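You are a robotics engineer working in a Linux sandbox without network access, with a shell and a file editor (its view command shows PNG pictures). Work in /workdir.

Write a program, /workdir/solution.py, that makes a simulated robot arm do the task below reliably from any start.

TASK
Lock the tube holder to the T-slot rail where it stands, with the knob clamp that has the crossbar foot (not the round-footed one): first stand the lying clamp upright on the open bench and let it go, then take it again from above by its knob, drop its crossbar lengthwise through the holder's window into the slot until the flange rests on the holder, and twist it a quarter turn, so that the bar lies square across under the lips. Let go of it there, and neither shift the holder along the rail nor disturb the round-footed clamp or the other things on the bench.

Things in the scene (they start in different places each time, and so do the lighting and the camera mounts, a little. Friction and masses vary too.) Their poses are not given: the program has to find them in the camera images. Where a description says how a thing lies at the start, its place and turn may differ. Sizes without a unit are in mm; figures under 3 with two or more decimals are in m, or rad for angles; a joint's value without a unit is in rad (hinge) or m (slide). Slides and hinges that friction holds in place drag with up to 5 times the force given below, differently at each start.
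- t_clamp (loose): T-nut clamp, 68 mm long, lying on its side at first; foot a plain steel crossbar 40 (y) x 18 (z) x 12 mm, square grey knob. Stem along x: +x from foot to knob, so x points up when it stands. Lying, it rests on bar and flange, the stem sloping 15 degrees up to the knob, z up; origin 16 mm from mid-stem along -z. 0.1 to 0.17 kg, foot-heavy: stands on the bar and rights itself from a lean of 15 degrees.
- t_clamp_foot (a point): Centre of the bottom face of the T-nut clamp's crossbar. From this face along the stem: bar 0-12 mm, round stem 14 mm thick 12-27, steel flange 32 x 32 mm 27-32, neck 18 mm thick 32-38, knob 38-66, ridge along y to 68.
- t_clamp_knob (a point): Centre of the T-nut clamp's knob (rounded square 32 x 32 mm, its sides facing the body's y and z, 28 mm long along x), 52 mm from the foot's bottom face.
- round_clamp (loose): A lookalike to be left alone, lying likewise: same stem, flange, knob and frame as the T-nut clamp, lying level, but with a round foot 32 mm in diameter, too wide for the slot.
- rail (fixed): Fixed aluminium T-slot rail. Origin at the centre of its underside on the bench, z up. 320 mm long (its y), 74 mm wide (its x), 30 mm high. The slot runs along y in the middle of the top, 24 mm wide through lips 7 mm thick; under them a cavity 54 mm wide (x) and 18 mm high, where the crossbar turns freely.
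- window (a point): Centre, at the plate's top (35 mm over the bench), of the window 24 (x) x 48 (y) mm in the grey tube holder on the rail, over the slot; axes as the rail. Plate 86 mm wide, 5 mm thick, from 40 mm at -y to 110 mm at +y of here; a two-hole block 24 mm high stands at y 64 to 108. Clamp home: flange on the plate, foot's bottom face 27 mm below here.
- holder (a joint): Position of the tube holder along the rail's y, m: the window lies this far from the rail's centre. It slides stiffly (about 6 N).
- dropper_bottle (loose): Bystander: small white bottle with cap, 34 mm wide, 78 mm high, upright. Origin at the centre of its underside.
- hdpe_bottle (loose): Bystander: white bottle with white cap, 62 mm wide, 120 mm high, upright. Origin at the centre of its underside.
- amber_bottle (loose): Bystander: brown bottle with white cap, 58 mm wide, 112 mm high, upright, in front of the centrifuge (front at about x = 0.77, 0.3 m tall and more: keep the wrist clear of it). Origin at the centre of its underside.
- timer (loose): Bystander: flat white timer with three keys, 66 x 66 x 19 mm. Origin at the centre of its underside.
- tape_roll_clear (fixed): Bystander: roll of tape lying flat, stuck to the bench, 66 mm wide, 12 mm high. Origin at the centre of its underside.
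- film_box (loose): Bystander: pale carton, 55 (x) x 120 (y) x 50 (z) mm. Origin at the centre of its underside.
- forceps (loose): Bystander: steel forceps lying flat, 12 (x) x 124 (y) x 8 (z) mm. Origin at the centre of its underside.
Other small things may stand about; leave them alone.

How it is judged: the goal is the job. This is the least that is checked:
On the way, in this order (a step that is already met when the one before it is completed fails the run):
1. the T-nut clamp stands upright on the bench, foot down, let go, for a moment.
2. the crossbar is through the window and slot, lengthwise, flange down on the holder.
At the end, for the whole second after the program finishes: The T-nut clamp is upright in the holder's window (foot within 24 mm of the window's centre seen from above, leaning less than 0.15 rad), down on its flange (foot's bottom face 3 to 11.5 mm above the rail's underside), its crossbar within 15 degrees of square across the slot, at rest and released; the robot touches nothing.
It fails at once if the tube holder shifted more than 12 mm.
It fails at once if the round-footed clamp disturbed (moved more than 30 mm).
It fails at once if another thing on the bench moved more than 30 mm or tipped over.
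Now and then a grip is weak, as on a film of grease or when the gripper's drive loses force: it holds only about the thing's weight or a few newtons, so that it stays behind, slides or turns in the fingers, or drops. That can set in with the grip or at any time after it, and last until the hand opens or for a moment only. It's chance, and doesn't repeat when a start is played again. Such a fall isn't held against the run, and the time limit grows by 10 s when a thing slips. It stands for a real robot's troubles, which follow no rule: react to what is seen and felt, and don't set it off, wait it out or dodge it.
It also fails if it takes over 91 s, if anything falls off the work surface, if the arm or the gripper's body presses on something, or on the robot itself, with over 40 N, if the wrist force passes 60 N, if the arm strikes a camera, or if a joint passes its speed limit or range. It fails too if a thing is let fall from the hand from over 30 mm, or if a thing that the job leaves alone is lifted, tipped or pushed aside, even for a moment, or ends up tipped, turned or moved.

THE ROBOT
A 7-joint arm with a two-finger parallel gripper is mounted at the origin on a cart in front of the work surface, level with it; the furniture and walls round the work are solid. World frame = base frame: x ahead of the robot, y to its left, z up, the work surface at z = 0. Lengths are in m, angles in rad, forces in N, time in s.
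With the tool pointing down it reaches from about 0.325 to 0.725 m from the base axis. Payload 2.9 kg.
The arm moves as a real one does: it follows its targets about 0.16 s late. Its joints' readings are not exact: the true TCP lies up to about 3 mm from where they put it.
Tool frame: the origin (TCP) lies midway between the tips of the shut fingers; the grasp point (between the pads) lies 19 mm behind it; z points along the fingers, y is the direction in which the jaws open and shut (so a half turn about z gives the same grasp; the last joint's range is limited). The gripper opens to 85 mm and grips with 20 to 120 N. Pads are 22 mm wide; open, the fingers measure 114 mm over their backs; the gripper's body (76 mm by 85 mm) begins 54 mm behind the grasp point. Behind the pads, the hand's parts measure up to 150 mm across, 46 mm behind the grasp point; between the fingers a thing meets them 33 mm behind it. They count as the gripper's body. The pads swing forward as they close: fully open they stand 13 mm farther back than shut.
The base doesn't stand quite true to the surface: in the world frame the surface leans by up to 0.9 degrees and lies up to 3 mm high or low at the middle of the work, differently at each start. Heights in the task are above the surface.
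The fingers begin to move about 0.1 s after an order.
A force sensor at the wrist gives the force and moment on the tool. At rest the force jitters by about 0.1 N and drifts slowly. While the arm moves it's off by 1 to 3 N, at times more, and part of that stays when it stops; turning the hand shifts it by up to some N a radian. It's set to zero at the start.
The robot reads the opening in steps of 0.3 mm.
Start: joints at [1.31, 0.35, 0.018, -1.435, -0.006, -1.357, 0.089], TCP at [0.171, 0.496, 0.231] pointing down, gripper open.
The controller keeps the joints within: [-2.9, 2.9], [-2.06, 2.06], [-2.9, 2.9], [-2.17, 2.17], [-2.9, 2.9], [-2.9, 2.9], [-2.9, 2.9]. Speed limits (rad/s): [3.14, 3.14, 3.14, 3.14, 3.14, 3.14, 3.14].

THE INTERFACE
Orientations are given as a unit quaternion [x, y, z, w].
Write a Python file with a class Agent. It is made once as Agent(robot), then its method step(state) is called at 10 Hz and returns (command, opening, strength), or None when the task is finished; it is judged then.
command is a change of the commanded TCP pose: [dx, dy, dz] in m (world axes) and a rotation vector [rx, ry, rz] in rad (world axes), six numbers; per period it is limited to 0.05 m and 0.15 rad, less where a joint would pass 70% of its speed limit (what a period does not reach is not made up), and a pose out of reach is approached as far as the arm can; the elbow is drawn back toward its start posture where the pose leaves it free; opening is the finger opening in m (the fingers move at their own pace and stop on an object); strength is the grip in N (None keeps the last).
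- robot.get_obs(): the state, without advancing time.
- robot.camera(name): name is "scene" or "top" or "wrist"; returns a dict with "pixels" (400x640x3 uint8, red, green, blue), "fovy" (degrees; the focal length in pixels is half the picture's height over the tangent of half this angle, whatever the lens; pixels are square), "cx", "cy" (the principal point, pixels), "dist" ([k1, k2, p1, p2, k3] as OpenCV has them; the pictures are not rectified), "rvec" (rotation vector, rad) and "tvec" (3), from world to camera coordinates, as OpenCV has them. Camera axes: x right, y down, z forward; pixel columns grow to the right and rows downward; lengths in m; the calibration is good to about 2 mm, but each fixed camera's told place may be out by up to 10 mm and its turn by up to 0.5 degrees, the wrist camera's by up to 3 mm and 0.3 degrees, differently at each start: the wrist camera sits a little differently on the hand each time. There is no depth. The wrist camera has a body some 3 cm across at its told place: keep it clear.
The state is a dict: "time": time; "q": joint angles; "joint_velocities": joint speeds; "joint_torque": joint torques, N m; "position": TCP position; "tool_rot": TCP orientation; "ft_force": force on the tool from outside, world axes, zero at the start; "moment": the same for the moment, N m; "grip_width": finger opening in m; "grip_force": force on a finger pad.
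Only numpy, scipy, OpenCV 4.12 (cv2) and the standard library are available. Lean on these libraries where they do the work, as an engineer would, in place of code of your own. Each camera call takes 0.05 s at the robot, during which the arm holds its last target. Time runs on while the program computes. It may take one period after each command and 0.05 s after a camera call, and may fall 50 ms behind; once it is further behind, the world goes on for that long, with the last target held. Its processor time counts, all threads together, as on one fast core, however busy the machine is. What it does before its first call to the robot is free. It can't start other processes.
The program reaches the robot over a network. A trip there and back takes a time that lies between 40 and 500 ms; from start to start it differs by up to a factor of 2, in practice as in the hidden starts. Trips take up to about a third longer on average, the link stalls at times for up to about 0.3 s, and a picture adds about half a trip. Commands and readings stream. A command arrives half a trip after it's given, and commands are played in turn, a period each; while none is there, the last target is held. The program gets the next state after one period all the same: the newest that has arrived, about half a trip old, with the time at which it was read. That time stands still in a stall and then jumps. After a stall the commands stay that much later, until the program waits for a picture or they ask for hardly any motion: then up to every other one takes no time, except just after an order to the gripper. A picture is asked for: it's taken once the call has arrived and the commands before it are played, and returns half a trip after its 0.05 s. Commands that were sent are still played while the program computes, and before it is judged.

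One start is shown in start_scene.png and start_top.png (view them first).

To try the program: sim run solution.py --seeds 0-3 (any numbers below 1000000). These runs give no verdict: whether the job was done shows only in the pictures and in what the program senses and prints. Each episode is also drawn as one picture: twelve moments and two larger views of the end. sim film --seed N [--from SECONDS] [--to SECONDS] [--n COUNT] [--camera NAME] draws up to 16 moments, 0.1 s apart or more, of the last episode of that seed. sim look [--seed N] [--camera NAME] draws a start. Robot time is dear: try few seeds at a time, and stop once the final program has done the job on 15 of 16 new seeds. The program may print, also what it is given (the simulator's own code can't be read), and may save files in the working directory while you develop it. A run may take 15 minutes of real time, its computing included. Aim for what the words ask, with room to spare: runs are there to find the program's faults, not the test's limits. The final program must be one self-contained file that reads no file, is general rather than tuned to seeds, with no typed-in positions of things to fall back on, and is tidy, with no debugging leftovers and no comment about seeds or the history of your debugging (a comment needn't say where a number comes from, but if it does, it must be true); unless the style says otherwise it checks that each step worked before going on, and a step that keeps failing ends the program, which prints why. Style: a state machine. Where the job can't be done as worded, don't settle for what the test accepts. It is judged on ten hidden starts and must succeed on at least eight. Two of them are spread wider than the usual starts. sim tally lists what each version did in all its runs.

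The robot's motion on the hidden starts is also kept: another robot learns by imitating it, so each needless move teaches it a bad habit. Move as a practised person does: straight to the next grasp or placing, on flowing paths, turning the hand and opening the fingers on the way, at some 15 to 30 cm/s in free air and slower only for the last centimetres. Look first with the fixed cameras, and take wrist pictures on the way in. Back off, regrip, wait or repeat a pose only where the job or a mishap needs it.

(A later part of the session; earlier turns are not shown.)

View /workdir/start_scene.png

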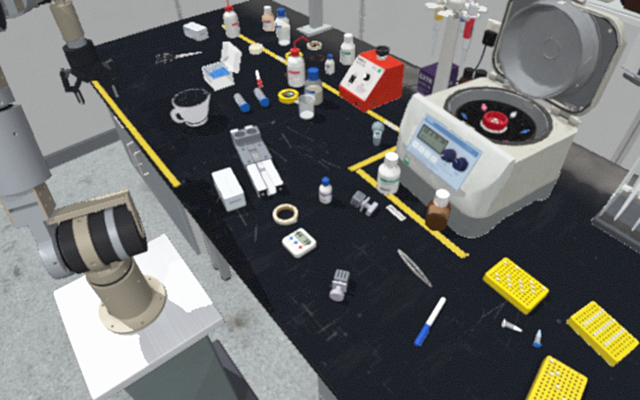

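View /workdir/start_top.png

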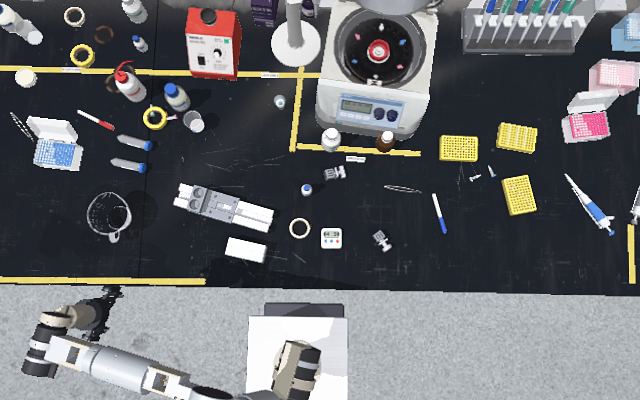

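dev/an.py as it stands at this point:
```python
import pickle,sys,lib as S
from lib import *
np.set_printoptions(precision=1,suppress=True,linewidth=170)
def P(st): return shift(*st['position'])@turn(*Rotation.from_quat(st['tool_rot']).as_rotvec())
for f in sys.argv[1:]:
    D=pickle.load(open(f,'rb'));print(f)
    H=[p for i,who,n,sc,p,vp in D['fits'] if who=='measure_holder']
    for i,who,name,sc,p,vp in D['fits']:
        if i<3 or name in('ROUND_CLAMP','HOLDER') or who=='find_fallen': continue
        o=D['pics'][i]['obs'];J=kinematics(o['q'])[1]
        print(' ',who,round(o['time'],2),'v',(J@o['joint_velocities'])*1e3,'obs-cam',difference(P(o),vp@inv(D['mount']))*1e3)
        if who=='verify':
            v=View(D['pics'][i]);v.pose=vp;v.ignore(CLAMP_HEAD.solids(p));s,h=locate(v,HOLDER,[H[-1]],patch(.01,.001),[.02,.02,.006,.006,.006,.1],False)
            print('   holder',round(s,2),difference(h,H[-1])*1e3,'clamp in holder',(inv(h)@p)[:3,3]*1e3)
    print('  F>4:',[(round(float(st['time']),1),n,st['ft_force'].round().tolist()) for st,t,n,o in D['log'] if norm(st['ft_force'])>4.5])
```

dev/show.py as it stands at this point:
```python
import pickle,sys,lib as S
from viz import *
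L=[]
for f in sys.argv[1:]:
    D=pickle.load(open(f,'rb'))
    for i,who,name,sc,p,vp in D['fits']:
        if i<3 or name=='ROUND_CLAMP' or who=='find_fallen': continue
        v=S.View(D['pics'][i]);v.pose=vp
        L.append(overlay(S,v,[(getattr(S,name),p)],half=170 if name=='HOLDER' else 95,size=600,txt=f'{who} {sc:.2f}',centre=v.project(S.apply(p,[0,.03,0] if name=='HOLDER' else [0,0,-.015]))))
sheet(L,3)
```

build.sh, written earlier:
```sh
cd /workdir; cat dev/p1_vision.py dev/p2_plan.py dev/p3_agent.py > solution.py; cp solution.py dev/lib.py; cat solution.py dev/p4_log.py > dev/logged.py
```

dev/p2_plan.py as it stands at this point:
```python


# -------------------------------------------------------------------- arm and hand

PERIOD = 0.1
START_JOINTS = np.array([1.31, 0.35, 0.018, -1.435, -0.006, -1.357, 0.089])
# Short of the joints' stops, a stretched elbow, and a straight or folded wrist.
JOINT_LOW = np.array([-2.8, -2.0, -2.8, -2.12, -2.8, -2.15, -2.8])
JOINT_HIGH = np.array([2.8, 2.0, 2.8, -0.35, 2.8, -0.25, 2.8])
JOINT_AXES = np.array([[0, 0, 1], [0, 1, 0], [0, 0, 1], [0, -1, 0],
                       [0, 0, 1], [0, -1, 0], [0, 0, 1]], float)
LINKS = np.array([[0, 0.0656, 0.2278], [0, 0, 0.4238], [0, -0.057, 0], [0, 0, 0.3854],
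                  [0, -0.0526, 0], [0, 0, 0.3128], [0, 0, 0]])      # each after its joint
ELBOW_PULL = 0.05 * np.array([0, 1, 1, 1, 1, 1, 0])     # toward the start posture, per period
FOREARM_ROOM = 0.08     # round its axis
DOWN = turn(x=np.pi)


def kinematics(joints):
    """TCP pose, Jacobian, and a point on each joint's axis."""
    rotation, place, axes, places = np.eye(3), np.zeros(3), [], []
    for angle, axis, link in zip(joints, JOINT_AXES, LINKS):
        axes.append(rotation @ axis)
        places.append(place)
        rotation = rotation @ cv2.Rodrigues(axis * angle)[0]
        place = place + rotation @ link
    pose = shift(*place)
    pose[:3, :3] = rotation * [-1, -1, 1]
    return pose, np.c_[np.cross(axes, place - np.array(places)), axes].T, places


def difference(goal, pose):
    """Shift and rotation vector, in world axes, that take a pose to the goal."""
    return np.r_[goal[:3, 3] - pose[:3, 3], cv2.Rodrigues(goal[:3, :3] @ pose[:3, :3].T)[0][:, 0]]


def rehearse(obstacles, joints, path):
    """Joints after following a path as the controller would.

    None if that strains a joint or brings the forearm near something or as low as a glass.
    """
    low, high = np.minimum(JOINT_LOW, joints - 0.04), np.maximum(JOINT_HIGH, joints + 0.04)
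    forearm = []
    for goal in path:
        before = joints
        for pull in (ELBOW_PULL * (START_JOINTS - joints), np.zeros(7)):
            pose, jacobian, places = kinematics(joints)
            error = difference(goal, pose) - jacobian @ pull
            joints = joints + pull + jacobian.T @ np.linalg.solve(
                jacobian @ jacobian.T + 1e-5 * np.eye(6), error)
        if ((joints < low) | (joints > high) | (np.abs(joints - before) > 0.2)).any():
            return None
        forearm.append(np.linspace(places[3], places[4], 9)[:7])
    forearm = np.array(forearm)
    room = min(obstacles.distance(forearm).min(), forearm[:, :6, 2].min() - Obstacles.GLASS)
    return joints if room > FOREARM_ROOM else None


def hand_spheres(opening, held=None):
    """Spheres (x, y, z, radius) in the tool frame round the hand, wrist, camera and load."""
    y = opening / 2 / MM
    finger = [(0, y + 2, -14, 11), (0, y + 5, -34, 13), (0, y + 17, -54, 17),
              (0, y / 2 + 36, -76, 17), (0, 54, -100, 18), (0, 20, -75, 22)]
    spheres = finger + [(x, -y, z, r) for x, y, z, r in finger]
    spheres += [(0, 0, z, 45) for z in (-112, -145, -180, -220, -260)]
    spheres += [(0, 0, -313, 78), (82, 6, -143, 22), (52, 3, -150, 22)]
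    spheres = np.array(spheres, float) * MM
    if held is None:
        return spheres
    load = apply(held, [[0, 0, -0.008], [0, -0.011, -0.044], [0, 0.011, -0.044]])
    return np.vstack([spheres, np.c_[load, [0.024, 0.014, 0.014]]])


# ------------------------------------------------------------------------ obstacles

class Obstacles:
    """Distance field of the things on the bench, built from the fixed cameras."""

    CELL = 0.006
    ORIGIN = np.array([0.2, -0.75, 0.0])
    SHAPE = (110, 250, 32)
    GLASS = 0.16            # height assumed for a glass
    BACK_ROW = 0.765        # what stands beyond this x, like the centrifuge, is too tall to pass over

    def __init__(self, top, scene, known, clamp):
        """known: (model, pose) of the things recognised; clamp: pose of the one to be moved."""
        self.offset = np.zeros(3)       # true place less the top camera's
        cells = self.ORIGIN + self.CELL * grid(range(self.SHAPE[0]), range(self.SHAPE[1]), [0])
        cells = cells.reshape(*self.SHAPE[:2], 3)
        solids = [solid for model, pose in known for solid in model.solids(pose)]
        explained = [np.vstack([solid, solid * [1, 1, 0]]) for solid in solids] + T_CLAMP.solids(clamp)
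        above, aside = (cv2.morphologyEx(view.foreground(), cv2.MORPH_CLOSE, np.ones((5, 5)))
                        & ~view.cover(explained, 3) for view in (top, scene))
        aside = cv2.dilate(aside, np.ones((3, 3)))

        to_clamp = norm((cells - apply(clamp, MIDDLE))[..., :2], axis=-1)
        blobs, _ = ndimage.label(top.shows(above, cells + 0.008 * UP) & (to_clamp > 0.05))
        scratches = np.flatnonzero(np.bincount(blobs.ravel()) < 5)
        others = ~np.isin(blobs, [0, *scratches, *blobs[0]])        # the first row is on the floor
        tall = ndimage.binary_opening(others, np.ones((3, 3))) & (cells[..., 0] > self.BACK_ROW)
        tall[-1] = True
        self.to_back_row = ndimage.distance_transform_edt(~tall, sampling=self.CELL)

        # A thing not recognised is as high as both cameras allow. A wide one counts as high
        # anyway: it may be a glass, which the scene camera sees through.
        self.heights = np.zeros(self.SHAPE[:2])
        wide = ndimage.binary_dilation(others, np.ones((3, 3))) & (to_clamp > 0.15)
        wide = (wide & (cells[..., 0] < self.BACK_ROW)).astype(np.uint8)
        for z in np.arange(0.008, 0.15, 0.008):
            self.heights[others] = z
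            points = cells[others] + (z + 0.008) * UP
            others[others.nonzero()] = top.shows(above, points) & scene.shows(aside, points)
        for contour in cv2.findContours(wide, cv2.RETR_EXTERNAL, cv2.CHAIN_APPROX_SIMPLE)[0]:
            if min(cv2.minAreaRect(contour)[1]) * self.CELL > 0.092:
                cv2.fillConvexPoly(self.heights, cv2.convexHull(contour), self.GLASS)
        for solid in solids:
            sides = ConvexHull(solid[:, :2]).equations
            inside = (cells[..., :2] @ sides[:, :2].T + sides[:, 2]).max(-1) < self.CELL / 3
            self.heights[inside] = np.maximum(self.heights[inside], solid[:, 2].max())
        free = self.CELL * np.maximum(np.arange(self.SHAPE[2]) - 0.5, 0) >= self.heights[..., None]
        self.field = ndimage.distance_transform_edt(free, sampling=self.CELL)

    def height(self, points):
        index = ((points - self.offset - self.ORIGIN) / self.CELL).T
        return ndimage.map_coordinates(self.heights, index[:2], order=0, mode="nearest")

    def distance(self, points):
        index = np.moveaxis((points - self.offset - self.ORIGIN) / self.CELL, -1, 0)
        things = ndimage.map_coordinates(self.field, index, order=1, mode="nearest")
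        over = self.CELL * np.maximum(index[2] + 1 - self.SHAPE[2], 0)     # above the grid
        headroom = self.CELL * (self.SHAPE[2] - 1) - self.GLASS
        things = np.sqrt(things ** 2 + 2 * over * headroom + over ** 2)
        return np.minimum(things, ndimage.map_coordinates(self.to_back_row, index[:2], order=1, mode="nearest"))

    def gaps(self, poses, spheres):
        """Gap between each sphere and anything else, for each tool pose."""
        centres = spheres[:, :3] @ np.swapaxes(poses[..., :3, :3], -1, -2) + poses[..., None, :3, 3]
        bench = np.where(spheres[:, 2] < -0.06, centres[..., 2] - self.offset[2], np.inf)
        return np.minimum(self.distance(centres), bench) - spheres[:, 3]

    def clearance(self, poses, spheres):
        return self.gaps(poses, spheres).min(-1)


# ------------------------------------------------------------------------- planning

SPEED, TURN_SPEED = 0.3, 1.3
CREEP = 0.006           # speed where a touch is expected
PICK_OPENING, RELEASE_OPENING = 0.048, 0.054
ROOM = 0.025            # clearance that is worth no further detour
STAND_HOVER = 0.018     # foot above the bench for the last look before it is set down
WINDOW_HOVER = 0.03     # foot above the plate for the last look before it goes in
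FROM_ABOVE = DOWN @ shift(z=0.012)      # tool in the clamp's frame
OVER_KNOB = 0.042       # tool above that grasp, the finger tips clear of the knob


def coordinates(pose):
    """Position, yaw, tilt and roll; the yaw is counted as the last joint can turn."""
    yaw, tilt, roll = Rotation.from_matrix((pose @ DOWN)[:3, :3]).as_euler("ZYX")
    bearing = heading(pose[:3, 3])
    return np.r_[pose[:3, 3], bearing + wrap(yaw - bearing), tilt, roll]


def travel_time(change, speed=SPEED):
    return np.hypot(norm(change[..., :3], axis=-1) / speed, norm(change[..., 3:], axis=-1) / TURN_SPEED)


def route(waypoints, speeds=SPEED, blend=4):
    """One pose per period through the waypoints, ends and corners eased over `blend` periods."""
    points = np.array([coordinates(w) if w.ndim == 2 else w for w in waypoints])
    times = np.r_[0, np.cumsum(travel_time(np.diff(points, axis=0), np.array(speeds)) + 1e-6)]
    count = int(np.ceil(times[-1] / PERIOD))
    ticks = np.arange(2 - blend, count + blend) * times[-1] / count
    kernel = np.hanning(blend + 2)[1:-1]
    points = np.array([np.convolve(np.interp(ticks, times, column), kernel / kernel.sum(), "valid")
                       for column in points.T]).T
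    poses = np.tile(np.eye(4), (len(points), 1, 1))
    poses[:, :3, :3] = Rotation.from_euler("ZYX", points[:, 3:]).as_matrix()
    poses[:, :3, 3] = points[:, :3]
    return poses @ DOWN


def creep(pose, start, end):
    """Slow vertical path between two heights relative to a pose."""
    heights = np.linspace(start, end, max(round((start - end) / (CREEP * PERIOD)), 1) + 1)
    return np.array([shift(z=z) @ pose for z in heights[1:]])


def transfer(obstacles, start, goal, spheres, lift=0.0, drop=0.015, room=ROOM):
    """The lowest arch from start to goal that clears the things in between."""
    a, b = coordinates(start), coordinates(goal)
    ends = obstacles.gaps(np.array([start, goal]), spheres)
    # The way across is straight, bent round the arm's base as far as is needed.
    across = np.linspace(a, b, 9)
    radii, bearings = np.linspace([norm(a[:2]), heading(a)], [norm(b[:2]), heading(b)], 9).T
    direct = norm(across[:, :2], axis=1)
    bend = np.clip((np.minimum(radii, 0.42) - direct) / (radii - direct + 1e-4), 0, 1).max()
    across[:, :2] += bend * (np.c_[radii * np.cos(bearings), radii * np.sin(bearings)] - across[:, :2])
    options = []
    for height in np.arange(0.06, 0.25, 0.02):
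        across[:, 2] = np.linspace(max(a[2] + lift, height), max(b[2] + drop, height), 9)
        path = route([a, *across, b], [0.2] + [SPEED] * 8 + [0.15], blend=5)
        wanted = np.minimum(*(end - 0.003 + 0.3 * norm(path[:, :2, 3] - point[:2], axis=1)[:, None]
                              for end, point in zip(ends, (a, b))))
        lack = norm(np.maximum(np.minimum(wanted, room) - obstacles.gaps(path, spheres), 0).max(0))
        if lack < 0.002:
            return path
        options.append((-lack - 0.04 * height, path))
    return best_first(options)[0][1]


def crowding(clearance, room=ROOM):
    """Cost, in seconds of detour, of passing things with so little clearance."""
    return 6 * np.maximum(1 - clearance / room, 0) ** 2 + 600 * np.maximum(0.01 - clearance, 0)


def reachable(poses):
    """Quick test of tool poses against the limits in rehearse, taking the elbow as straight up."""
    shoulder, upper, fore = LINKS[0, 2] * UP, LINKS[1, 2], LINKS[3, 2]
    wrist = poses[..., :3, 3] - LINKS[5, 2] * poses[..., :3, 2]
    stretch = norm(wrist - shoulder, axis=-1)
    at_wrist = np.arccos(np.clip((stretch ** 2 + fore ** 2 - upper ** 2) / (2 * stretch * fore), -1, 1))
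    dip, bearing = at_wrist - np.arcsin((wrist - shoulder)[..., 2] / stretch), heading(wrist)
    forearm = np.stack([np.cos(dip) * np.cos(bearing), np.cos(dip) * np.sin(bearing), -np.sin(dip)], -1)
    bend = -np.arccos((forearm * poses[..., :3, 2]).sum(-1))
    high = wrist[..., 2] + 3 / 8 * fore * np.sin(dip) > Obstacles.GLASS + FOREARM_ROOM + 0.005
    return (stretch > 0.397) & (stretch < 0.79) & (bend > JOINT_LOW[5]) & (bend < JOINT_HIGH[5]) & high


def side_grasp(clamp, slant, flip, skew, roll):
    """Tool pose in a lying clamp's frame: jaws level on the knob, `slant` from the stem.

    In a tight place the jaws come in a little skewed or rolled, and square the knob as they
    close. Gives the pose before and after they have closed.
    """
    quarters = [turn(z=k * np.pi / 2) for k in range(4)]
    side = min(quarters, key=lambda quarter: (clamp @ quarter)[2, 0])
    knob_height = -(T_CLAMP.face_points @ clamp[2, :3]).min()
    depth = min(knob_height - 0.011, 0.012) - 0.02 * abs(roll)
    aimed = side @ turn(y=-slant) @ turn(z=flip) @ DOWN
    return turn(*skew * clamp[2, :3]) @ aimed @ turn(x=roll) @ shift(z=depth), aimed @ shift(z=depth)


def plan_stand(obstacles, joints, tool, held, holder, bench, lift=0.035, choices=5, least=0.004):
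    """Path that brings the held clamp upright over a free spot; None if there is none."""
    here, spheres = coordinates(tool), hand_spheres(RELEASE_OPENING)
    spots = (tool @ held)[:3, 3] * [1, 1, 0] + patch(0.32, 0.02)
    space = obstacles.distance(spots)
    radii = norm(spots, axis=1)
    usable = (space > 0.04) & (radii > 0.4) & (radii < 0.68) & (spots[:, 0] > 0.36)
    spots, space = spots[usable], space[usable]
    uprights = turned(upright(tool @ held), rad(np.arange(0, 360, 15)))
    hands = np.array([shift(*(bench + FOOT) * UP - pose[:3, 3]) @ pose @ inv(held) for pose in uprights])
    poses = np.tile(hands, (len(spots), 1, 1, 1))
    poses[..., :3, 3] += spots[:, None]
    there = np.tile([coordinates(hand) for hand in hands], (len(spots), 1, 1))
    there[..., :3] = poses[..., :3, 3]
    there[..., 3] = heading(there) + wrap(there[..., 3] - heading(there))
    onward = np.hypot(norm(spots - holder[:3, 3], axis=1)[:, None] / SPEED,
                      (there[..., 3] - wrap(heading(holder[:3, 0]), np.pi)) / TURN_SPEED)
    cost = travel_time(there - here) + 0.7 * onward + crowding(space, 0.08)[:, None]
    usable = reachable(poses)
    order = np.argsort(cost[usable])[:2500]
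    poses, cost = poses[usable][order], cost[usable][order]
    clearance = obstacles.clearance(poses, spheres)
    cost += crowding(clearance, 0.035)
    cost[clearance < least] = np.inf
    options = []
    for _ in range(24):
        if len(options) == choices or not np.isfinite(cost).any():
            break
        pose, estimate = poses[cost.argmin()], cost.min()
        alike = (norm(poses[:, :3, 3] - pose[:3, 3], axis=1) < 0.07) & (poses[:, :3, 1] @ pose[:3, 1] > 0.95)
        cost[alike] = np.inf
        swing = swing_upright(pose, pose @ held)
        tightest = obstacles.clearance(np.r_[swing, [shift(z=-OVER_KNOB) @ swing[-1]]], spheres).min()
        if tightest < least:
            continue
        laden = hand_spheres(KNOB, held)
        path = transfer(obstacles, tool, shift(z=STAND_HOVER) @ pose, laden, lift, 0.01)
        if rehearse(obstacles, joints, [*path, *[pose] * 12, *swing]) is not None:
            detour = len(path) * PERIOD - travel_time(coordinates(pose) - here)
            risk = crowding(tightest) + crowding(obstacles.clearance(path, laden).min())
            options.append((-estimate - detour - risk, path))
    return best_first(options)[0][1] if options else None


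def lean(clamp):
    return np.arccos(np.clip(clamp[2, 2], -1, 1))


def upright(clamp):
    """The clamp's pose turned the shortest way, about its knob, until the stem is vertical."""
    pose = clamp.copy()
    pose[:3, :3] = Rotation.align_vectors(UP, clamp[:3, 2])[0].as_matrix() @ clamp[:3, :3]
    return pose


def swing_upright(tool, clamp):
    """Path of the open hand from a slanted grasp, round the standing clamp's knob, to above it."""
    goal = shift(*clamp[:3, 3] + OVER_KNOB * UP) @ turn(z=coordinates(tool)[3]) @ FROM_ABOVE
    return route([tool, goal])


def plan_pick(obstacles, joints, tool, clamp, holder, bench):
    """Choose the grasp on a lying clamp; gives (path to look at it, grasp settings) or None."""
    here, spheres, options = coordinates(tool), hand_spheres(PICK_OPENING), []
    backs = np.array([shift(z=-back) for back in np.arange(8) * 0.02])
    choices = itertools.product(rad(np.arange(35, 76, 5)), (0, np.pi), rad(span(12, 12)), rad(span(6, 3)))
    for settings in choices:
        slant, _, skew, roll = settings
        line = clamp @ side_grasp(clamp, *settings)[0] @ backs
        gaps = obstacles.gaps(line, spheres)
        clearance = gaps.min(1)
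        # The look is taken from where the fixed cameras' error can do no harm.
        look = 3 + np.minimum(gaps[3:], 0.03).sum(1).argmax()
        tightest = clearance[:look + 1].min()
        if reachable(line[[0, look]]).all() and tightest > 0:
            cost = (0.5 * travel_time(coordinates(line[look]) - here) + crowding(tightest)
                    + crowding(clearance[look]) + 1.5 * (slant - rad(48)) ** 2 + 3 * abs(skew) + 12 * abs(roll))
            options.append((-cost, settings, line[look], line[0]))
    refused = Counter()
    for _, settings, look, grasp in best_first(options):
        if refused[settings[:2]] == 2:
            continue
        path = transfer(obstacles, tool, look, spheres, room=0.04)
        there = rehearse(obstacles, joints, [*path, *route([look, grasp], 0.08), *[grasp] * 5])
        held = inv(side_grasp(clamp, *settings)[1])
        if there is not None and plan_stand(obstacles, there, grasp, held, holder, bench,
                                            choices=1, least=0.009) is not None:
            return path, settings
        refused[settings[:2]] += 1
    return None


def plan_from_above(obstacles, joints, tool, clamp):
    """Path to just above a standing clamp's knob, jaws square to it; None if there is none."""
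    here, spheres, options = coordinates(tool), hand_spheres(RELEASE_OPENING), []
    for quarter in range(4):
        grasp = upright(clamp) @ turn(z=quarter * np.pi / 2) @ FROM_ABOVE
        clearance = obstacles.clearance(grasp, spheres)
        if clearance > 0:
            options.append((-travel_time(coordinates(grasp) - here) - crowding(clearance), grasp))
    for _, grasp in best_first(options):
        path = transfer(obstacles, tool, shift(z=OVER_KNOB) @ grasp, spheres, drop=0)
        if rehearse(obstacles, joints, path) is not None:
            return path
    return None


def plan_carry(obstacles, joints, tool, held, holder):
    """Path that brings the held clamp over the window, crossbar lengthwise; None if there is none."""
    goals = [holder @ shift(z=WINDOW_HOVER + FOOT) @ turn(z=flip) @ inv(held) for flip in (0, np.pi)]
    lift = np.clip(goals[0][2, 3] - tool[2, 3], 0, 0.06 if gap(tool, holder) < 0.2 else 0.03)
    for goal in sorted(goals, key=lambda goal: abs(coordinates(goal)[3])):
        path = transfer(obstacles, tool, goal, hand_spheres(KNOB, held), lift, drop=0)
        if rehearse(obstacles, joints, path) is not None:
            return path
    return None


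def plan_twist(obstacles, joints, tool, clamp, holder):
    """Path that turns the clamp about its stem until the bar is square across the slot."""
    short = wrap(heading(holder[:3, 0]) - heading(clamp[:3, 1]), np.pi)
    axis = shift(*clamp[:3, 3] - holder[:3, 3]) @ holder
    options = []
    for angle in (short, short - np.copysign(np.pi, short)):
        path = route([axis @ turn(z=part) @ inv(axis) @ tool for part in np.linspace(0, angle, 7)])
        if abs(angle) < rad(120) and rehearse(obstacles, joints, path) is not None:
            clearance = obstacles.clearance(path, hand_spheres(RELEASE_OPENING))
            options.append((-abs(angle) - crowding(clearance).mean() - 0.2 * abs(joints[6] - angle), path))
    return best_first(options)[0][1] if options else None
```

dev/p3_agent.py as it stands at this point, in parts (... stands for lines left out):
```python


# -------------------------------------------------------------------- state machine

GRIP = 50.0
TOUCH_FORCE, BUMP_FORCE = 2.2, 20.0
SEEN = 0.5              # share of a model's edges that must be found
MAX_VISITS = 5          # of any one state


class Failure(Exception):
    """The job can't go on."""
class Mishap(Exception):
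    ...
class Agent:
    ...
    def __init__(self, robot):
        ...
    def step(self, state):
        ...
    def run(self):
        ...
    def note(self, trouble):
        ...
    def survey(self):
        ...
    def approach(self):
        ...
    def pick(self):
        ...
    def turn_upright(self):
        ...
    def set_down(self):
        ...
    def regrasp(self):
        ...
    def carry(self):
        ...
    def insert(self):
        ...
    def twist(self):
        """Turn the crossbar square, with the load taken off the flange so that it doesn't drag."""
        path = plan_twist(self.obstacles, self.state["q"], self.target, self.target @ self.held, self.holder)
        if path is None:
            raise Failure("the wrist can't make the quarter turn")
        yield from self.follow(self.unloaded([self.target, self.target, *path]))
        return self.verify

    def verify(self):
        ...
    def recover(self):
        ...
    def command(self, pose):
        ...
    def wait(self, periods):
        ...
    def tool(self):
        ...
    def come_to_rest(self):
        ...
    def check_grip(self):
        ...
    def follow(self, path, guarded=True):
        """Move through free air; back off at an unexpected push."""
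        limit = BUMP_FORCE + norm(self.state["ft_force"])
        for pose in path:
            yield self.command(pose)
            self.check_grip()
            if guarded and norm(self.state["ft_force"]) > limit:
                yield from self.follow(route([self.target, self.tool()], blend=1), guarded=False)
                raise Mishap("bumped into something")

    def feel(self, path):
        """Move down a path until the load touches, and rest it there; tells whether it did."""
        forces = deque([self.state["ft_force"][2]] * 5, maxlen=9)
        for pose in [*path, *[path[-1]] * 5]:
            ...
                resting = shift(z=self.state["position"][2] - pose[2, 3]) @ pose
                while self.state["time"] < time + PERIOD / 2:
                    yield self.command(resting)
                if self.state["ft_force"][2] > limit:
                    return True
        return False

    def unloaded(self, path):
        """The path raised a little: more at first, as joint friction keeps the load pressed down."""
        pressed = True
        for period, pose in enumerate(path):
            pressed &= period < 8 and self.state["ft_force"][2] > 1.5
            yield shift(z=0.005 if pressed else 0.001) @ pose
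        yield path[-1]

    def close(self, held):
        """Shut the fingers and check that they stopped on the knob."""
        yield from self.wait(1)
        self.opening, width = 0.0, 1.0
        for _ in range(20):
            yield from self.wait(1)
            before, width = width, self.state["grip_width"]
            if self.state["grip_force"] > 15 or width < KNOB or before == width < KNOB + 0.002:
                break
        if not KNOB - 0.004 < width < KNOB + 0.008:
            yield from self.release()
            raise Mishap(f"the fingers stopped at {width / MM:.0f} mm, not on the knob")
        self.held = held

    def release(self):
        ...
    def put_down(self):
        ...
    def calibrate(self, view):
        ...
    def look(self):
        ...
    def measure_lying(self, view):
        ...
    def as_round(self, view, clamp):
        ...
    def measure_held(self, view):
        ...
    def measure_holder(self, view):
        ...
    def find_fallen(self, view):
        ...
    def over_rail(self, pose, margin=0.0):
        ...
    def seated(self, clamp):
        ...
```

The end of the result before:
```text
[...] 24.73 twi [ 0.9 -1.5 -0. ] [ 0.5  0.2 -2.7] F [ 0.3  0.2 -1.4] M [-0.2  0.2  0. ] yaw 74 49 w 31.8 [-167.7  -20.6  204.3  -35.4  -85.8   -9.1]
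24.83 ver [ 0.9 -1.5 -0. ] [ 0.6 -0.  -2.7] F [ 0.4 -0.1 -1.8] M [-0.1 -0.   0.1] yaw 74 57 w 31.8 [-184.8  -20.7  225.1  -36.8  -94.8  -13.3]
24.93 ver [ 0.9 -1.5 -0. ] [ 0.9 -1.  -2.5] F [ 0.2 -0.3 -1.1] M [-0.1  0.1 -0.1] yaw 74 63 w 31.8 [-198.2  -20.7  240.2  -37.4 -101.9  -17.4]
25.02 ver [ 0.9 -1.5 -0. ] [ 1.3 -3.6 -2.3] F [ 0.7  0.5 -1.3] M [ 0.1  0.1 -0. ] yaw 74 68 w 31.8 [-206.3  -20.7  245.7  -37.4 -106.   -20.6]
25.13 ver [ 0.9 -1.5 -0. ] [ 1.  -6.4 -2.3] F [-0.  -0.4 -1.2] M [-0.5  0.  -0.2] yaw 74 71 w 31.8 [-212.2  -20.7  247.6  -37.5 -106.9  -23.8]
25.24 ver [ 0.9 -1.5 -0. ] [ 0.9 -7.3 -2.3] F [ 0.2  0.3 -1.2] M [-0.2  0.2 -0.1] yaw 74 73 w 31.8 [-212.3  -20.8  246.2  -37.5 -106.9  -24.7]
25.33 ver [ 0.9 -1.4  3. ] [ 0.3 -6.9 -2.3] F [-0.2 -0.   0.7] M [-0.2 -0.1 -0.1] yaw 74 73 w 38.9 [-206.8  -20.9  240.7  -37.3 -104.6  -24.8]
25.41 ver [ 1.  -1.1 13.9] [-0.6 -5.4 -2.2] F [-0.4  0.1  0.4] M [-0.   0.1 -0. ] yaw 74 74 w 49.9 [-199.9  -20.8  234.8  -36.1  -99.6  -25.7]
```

```bash
cd /workdir && mv data/r*.pkl data/old/ && python3 - <<'E'
def patch(fn, pairs):
    s=open(fn).read()
    for a,b in pairs:
        assert s.count(a)==1,(a,s.count(a)); s=s.replace(a,b)
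    open(fn,'w').write(s)
patch('dev/p2_plan.py',[
("SPEED, TURN_SPEED = 0.3, 1.3\n","SPEED, TURN_SPEED, TWIST_SPEED = 0.3, 1.3, 0.9\n"),
("""def travel_time(change, speed=SPEED):
    return np.hypot(norm(change[..., :3], axis=-1) / speed, norm(change[..., 3:], axis=-1) / TURN_SPEED)""",
"""def travel_time(change, speed=SPEED, turn_speed=TURN_SPEED):
    return np.hypot(norm(change[..., :3], axis=-1) / speed, norm(change[..., 3:], axis=-1) / turn_speed)"""),
("def route(waypoints, speeds=SPEED, blend=4):","def route(waypoints, speeds=SPEED, blend=4, turn_speed=TURN_SPEED):"),
("""    times = np.r_[0, np.cumsum(travel_time(np.diff(points, axis=0), np.array(speeds)) + 1e-6)]
""","""    legs = travel_time(np.diff(points, axis=0), np.array(speeds), turn_speed)
    times = np.r_[0, np.cumsum(legs + 1e-6)]
"""),
("""        path = route([axis @ turn(z=part) @ inv(axis) @ tool for part in np.linspace(0, angle, 7)])
""","""        path = route([axis @ turn(z=part) @ inv(axis) @ tool for part in np.linspace(0, angle, 7)],
                     turn_speed=TWIST_SPEED)
"""),
])
s=open('dev/p3_agent.py').read()
a=s.index("    def unloaded("); b=s.index("    def close(")
open('dev/p3_agent.py','w').write(s[:a]+s[b:])
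patch('dev/p3_agent.py',[
("TOUCH_FORCE, BUMP_FORCE = 2.2, 20.0","TOUCH_FORCE, BUMP_FORCE, JAM_MOMENT = 2.2, 20.0, 0.3"),
('''        """Turn the crossbar square, with the load taken off the flange so that it doesn't drag."""
        path = plan_twist(self.obstacles, self.state["q"], self.target, self.target @ self.held, self.holder)
''','''        """Turn the crossbar square. If it jams it isn't under the lips: turn back and seat it."""
        start, moment = self.target, self.state["moment"][2]
        path = plan_twist(self.obstacles, self.state["q"], start, start @ self.held, self.holder)
'''),
('''        yield from self.follow(self.unloaded([self.target, self.target, *path]))
        return self.verify
''','''        for pose in path:
            yield self.command(pose)
            self.check_grip()
            if abs(self.state["moment"][2] - moment) > JAM_MOMENT:
                self.note("the crossbar jams in the slot")
                yield from self.follow(route([self.target, start], blend=2))
                yield from self.come_to_rest()
                yield from self.feel(creep(start, 0, -0.01))
                return self.twist
        return self.verify
'''),
])
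E
sh dev/build.sh
(cat dev/logged.py; cat <<'E'

_Logged = Agent
class Agent(_Logged):
    _once = True
    def twist(s):
        if s._once:
            s._once = False; print("  FAULT lift")
            yield from s.follow(route([s.target, shift(z=0.0075) @ s.target], 0.02)); yield from s.wait(5)
        return (yield from super().twist())
E
) > dev/faulty.py
sim run dev/logged.py --seeds 13; sim run dev/faulty.py --seeds 7; python3 dev/an.py data/r*.pkl | grep -v -e obs-cam -e 'F>4'
```

```text
seed 13: ran (26.77 s, 0.75 s of it while the program computed)
  peaks (forces smoothed over 0.04 s; joint_speed as a share of its limit): {'wrist_N': 16.71, 'joint_speed': 0.46}
  printed:
    0.0 approach [65.  0.  0.  0.]
        measure_lying T_CLAMP 0.85 [ 380.6 -196.4   20.6] lean 74.7 bar -150.0
        as_round ROUND_CLAMP 0.49 [ 382.2 -199.3   18.1] lean 90.0 bar -150.2
    4.9 pick 
    6.7 turn_upright 
        measure_held T_CLAMP 0.76 [ 397.  -162.9   65.3] lean 2.7 bar 165.0
        held change [-2.  -0.1  2.5] [ 0.4 -0.2  0.8] at [-2.  -0.1 -8.9]
    8.7 set_down 
        felt True foot [ 400.9 -154.9   -1.9] bench -1.6 seat 6.3
        regrasp T_CLAMP 0.81 [ 400.5 -154.    50.3] lean 0.4 bar 164.5
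    12.5 regrasp 
    14.3 carry 
    16.9 insert 
        measure_held T_CLAMP 0.73 [702.  109.2 115.5] lean 0.3 bar 97.7
        held change [-1.2  0.   1.6] [-0.2  0.2  0.2] at [ -1.2   0.  -10.4]
        measure_holder HOLDER 0.55 [701.9 111.   31.1] lean 0.2 bar 97.3
        felt True foot [701.8 111.    2.8] bench -1.9 seat 4.1
    21.8 twist 
    23.9 verify 
        verify CLAMP_HEAD 0.74 [703.7 109.1  56. ] lean 4.8 bar -171.9
    Locked: the crossbar is 0.9 degrees from square
    24.9 end 
    /workdir/data/r1925479.pkl
seed 13 drawn, picture: /workdir/pics/film_17_13.png
1 run
seed 7: ran (32.41 s, 0.82 s of it while the program computed)
  peaks (forces smoothed over 0.04 s; joint_speed as a share of its limit): {'wrist_N': 18.66, 'joint_speed': 0.63}
  printed:
    0.0 approach [55.  0.  0.  0.]
        measure_lying T_CLAMP 0.84 [ 462.9 -191.3   17.8] lean 75.3 bar 89.4
        as_round ROUND_CLAMP 0.53 [ 460.1 -191.2   18.9] lean 90.0 bar 88.2
    5.0 pick 
    6.9 turn_upright 
        measure_held T_CLAMP 0.78 [ 514.1 -278.9   66.6] lean 1.8 bar 163.2
        held change [-1.  -0.2 -0.6] [ 0.1  0.5 -0.1] at [ -1.   -0.2 -11.6]
    9.1 set_down 
        felt True foot [ 522.4 -272.2   -4. ] bench -4.4 seat 3.7
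        regrasp T_CLAMP 0.79 [ 522.  -273.    48.1] lean 0.6 bar 164.7
    12.9 regrasp 
    14.8 carry 
    17.4 insert 
        measure_held T_CLAMP 0.70 [634.3  60.  115.2] lean 0.3 bar 80.9
        held change [-0.2 -0.   1.4] [-0.   0.3 -0. ] at [ -0.2  -0.  -10.6]
        measure_holder HOLDER 0.57 [635.   59.5  36.8] lean 0.2 bar 80.1
        felt True foot [634.9  59.6   8.4] bench -4.0 seat 9.8
      FAULT lift
    21.8 twist 
    23.9 s: the crossbar jams in the slot
        felt True foot [634.9  59.6   8.4] bench -4.0 seat 9.8
    29.6 verify 
        verify CLAMP_HEAD 0.79 [635.6  52.8  61.2] lean 4.9 bar 170.5
    Locked: the crossbar is 0.4 degrees from square
    30.5 end 
    /workdir/data/r1930922.pkl
seed 7 drawn, picture: /workdir/pics/film_18_7.png
1 run
data/r1925479.pkl
   holder 0.55 [-0.6  0.  -0.4  1.8  3.  -2.7] clamp in holder [ 2.  -2.2 25.3]
data/r1930922.pkl
   holder 0.6 [-0.1 -0.5 -0.6  1.2 -3.  -3.8] clamp in holder [ 1.9 -5.9 25. ]
```

```bash
cd /workdir && cat > dev/fin.py <<'E'
import pickle,sys
from lib import *
np.set_printoptions(precision=1,suppress=True,linewidth=200)
for f in sys.argv[1:]:
    D=pickle.load(open(f,'rb')); L=D['log']
    H=[x for x in D['fits'] if x[1]=='measure_holder']; V=[x for x in D['fits'] if x[1]=='verify']
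    idx=[i for i,l in enumerate(L) if l[2]=='twist']
    if not V or not idx: continue
    h=H[-1][4]; c=inv(h)@V[-1][4]
    j=idx[-1]
    while L[j+1][0]['grip_width']<0.033: j+=1
    w=np.array([h[:3,:3].T@(L[i][0]['position']-L[min(i,idx[-1])][1][:3,3]) for i in range(idx[0],j+1)])*1e3
    print(f[-12:],'win',h[:2,3]*1e3,'knob',c[:3,3]*1e3,'tilt',np.degrees(c[:2,2]),'flange',apply(c,[0,0,-.025])*1e3,'wander end',w[-1,:2],'Fz',round(L[j][0]['ft_force'][2]),'dq',(L[j][0]['q']-L[idx[0]][0]['q'])[[0,2,6]]*100,'q3',round(L[idx[0]][0]['q'][2],2))
E
python3 dev/fin.py data/old/r*.pkl data/r*.pkl; python3 dev/tw.py data/r1925479.pkl; python3 dev/show.py data/r1925479.pkl
```

View /workdir/pics/film_17_13.png

```text
r1696411.pkl win [558.8 251.5] knob [ 1.1  2.5 23. ] tilt [0.7 1.4] flange [ 0.8  1.9 -2. ] wander end [1.6 2.6] Fz 16 dq [ -17.    27.8 -140.3] q3 0.02
r1703049.pkl win [700.1  36.4] knob [-0.6 -6.  26.3] tilt [ 0.2 -1.6] flange [-0.7 -5.3  1.4] wander end [-1.  -6.2] Fz 6 dq [ 12.9 -25.5 145.5] q3 0.17
r1703356.pkl win [667.5 142.2] knob [-2.2 -2.9 23. ] tilt [-0.7  0.7] flange [-1.9 -3.2 -2. ] wander end [-1.3 -4.2] Fz 0 dq [ -12.8   21.9 -145.8] q3 0.14
r1822958.pkl win [510.   55.1] knob [ 1.6  5.1 26.6] tilt [0.2 1.9] flange [1.5 4.2 1.6] wander end [1.8 4.4] Fz 11 dq [ -19.1   24.9 -143.3] q3 0.01
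r1824041.pkl win [545.6 125.9] knob [ 1.2 -4.8 26.7] tilt [0.3 1.9] flange [ 1.1 -5.6  1.7] wander end [ 1.6 -5.6] Fz -1 dq [ -21.2   24.6 -148.8] q3 0.06
r1824178.pkl win [664.9 246.1] knob [ 0.6 -3.  27. ] tilt [0.  1.9] flange [ 0.6 -3.8  2. ] wander end [ 1.7 -4.5] Fz 3 dq [ -12.2   24.1 -143.2] q3 0.1
r1847173.pkl win [608.1 253.1] knob [ 0.7  6.  26.6] tilt [0.3 2. ] flange [0.6 5.1 1.6] wander end [0.  5.4] Fz 14 dq [ -13.    22.5 -143.7] q3 0.13
r1852360.pkl win [700.2  36.4] knob [ 3.3 10.1 26.9] tilt [0.7 1.8] flange [3.  9.3 1.9] wander end [3.  8.6] Fz 13 dq [  -9.7   21.3 -144.7] q3 0.17
r1892802.pkl win [595.1 295.1] knob [ 1.8 -4.2 22.4] tilt [-3.8  0.2] flange [ 3.4 -4.3 -2.5] wander end [ 5.4 -4.3] Fz 14 dq [ -13.6   22.  -144.7] q3 0.13
r1893246.pkl win [700.   36.4] knob [ 1.7  9.1 27. ] tilt [0.7 1.8] flange [1.4 8.3 2. ] wander end [1.3 7.7] Fz 11 dq [  -9.2   20.4 -145. ] q3 0.17
r1925479.pkl win [701.9 111. ] knob [ 1.5 -2.2 24.9] tilt [-4.8  0.9] flange [ 3.6 -2.6  0. ] wander end [ 3.7 -3.2] Fz 15 dq [ -10.6   21.4 -143.1] q3 0.12
r1930922.pkl win [635.   59.5] knob [ 1.7 -6.5 24.4] tilt [-4.9  1.1] flange [ 3.9 -6.9 -0.5] wander end [ 5.  -6.8] Fz 14 dq [ -14.9   25.  -140.2] q3 0.05
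data/r1925479.pkl [703.  111.2  44.4]
21.09 ins [ 0.  -0.  -1.8] [ 0.2 -0.1  2. ] F [ 0.7 -0.1 -1.4] M [-0.  -0.3 -0. ] yaw 7 7 w 31.2 [ 3.1 -0.5 -6.8  4.7  6.6 -5.8]
21.20 ins [ 0.  -0.  -2.4] [ 0.2 -0.1  1.3] F [ 0.7  0.2 -1.5] M [-0.  -0.2 -0. ] yaw 7 7 w 31.2 [ 2.5 -0.1 -5.6  3.7  5.5 -4.5]
21.31 ins [ 0. -0. -3.] [ 0.2 -0.1  0.6] F [ 0.8  0.3 -1.3] M [ 0.1 -0.  -0.1] yaw 7 7 w 31.2 [ 1.9  0.2 -4.4  2.7  4.5 -3.2]
21.41 ins [ 0.  -0.  -3.6] [ 0.2 -0.1  0.1] F [ 0.5  0.3 -1. ] M [ 0.1 -0.2 -0.2] yaw 7 7 w 31.2 [ 1.5  0.6 -3.5  1.8  3.6 -2.1]
21.51 ins [ 0. -0.  0.] [ 0.3 -0.1  0. ] F [0.6 0.5 0.9] M [ 0.5  0.6 -0.2] yaw 7 7 w 31.2 [ 1.1  0.5 -2.4  1.4  2.6 -1.8]
21.51 ins [ 0. -0.  0.] [ 0.3 -0.1  0. ] F [0.6 0.5 0.9] M [ 0.5  0.6 -0.2] yaw 7 7 w 31.2 [ 1.1  0.5 -2.4  1.4  2.6 -1.8]
21.51 ins [ 0. -0.  0.] [ 0.3 -0.1  0. ] F [0.6 0.5 0.9] M [ 0.5  0.6 -0.2] yaw 7 7 w 31.2 [ 1.1  0.5 -2.4  1.4  2.6 -1.8]
21.81 twi [0. 0. 0.] [ 0.5 -0.1 -0.2] F [-1.1  0.5  8.5] M [ 1.2  5.2 -0.2] yaw 8 8 w 31.2 [0. 0. 0. 0. 0. 0.]
21.91 twi [-0.  0. -0.] [ 0.7 -0.1 -0.2] F [-1.3  0.5  9.5] M [ 1.3  5.9 -0.1] yaw 11 8 w 31.2 [-0.2 -0.1  0.6 -0.2 -0.7  0.5]
22.02 twi [-0.   0.1 -0. ] [ 0.7 -0.1 -0.2] F [-1.2  0.4  9.7] M [ 1.1  5.7 -0.1] yaw 15 8 w 31.2 [-0.6 -0.1  1.4 -0.2 -1.4  0.5]
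22.11 twi [-0.1  0.2 -0. ] [ 0.8 -0.1 -0.2] F [-1.2  0.3  9.7] M [ 0.9  5.7 -0.1] yaw 20 8 w 31.2 [-1.  -0.1  2.2 -0.2 -2.   0.5]
22.21 twi [-0.1  0.3 -0. ] [ 0.9 -0.1 -0.2] F [-1.2  0.4  9.9] M [0.7 5.9 0.1] yaw 25 8 w 31.2 [-1.5 -0.1  3.1 -0.2 -2.7  0.5]
22.31 twi [-0.1  0.4  0. ] [ 1.  -0.1 -0.2] F [-0.8  0.4  9.9] M [ 0.9  4.8 -0.2] yaw 30 8 w 31.2 [-2.2 -0.1  4.8 -0.2 -4.2  0.5]
22.37 twi [-0.2  0.5  0. ] [ 1.2 -0.1 -0.2] F [-0.9  0.5 10.1] M [ 0.7  5.  -0.2] yaw 35 8 w 31.2 [-3.2 -0.1  7.  -0.1 -6.3  0.5]
22.46 twi [-0.2  0.5  0. ] [ 1.8 -0.  -0.3] F [ 0.1  0.5 11.3] M [ 1.5  2.8 -0.4] yaw 40 10 w 31.2 [ -6.   -0.2  13.3  -0.3 -11.9   0.8]
22.61 twi [-0.3  0.6  0. ] [ 2.5 -0.2 -0.4] F [ 1.   0.6 16.6] M [ 2.2  0.5 -0.6] yaw 45 15 w 31.2 [-13.9  -1.7  31.   -3.2 -28.1   1.2]
22.68 twi [-0.4  0.7  0. ] [ 2.8 -0.3 -0.4] F [ 1.3  0.5 16.1] M [ 1.9  0.5 -0.7] yaw 50 18 w 31.2 [-18.4  -3.1  40.5  -5.9 -36.5   2.2]
22.76 twi [-0.4  0.7  0. ] [ 3.1 -0.4 -0.4] F [ 1.5  0.7 16.4] M [ 1.5  0.5 -0.6] yaw 55 22 w 31.2 [-24.2  -5.1  52.7  -9.8 -47.2   3.7]
22.90 twi [-0.5  0.8  0. ] [ 3.1 -0.4 -0.4] F [ 1.8  0.4 16.7] M [ 1.4 -0.1 -0.6] yaw 60 29 w 31.2 [-33.9  -8.6  73.6 -16.8 -65.1   5. ]
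23.01 twi [-0.6  0.8  0. ] [ 3.1 -0.2 -0.4] F [ 1.6  0.5 16.3] M [ 1.1  0.2 -0.5] yaw 65 35 w 31.2 [-41.1 -11.1  89.1 -22.1 -78.    5.9]
23.07 twi [-0.7  0.9  0. ] [ 3.  -0.1 -0.4] F [ 1.7  1.2 15.8] M [ 0.9  0.4 -0.6] yaw 70 38 w 31.2 [-44.8 -12.4  97.1 -25.  -84.7   6.3]
23.07 twi [-0.8  0.9  0. ] [ 3.  -0.1 -0.4] F [ 1.7  1.2 15.8] M [ 0.9  0.4 -0.6] yaw 75 38 w 31.2 [-44.8 -12.4  97.1 -25.  -84.7   6.3]
23.30 twi [-0.9  0.9  0. ] [ 2.7  0.  -0.5] F [ 0.9  0.5 16. ] M [ 0.6  1.  -0.3] yaw 80 49 w 31.2 [ -59.3  -17.5  127.5  -36.3 -110.     8.2]
23.38 twi [-1.   0.9  0. ] [ 2.7  0.1 -0.5] F [ 1.1  0.6 15.7] M [ 0.4  0.7 -0.5] yaw 85 53 w 31.2 [ -63.7  -19.   136.7  -39.8 -117.6    8.9]
23.48 twi [-1.1  0.9  0. ] [ 2.5  0.2 -0.5] F [ 1.2  0.7 16.2] M [ 0.3  0.6 -0.5] yaw 90 58 w 31.2 [ -70.   -21.1  149.5  -44.8 -128.1    9.9]
23.60 twi [-1.1  0.9  0. ] [ 2.5  0.2 -0.5] F [ 0.6  0.1 16.4] M [ 0.3  0.4 -0.3] yaw 94 64 w 31.2 [ -76.6  -23.3  162.7  -50.1 -138.8   11.2]
23.68 twi [-1.2  0.9  0. ] [ 2.4  0.2 -0.5] F [ 1.1  0.3 16. ] M [ 0.   0.2 -0.5] yaw 97 68 w 31.2 [ -81.2  -24.8  171.6  -53.8 -146.1   12. ]
23.71 twi [-1.2  0.9  0. ] [ 2.4  0.2 -0.5] F [ 1.3  0.1 16.2] M [ 0.2 -0.1 -0.4] yaw 97 70 w 31.2 [ -82.5  -25.2  174.2  -54.9 -148.3   12.2]
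23.91 ver [-1.2  0.9  0. ] [ 2.4 -0.1 -0.5] F [ 0.2  0.1 15.8] M [ 0.6 -1.1 -0.6] yaw 97 80 w 31.2 [ -93.   -28.5  193.8  -63.5 -164.3   14.5]
24.01 ver [-1.2  0.9  0. ] [ 2.4 -0.4 -0.5] F [ 1.8  0.1 15.9] M [ 1.2 -1.8 -0.5] yaw 97 85 w 31.2 [ -98.   -30.   202.7  -67.5 -171.7   15.7]
24.11 ver [-1.2  0.9  0. ] [ 2.4 -0.8 -0.5] F [ 1.4  0.4 15.6] M [ 1.6 -2.6 -0.5] yaw 97 89 w 31.2 [-102.4  -31.4  210.2  -71.2 -178.1   16.9]
24.22 ver [-1.2  0.9  0. ] [ 2.7 -1.5 -0.6] F [ 2.   0.5 14.7] M [ 2.5 -5.2 -0.1] yaw 97 93 w 31.2 [-105.3  -32.2  214.1  -73.6 -182.1   18.6]
24.29 ver [-1.2  0.9  0. ] [ 2.8 -1.8 -0.6] F [ 2.5  0.9 14.5] M [ 2.4 -6.  -0.2] yaw 97 95 w 31.2 [-105.5  -32.5  213.9  -74.  -182.3   19.4]
24.40 ver [-1.2  0.9  2.8] [ 1.4 -2.5 -2.4] F [0.3 0.4 0.2] M [ 0.1  0.1 -0. ] yaw 97 97 w 35.9 [-105.1  -31.   212.   -76.3 -181.6   18.8]
24.50 ver [-1.1  0.6 12.9] [-0.2 -4.6 -2.9] F [ 0.8 -0.9  1.8] M [-0.2 -0.6  0.1] yaw 97 97 w 50.5 [-103.3  -31.8  203.7  -78.3 -175.8   17.9]
```

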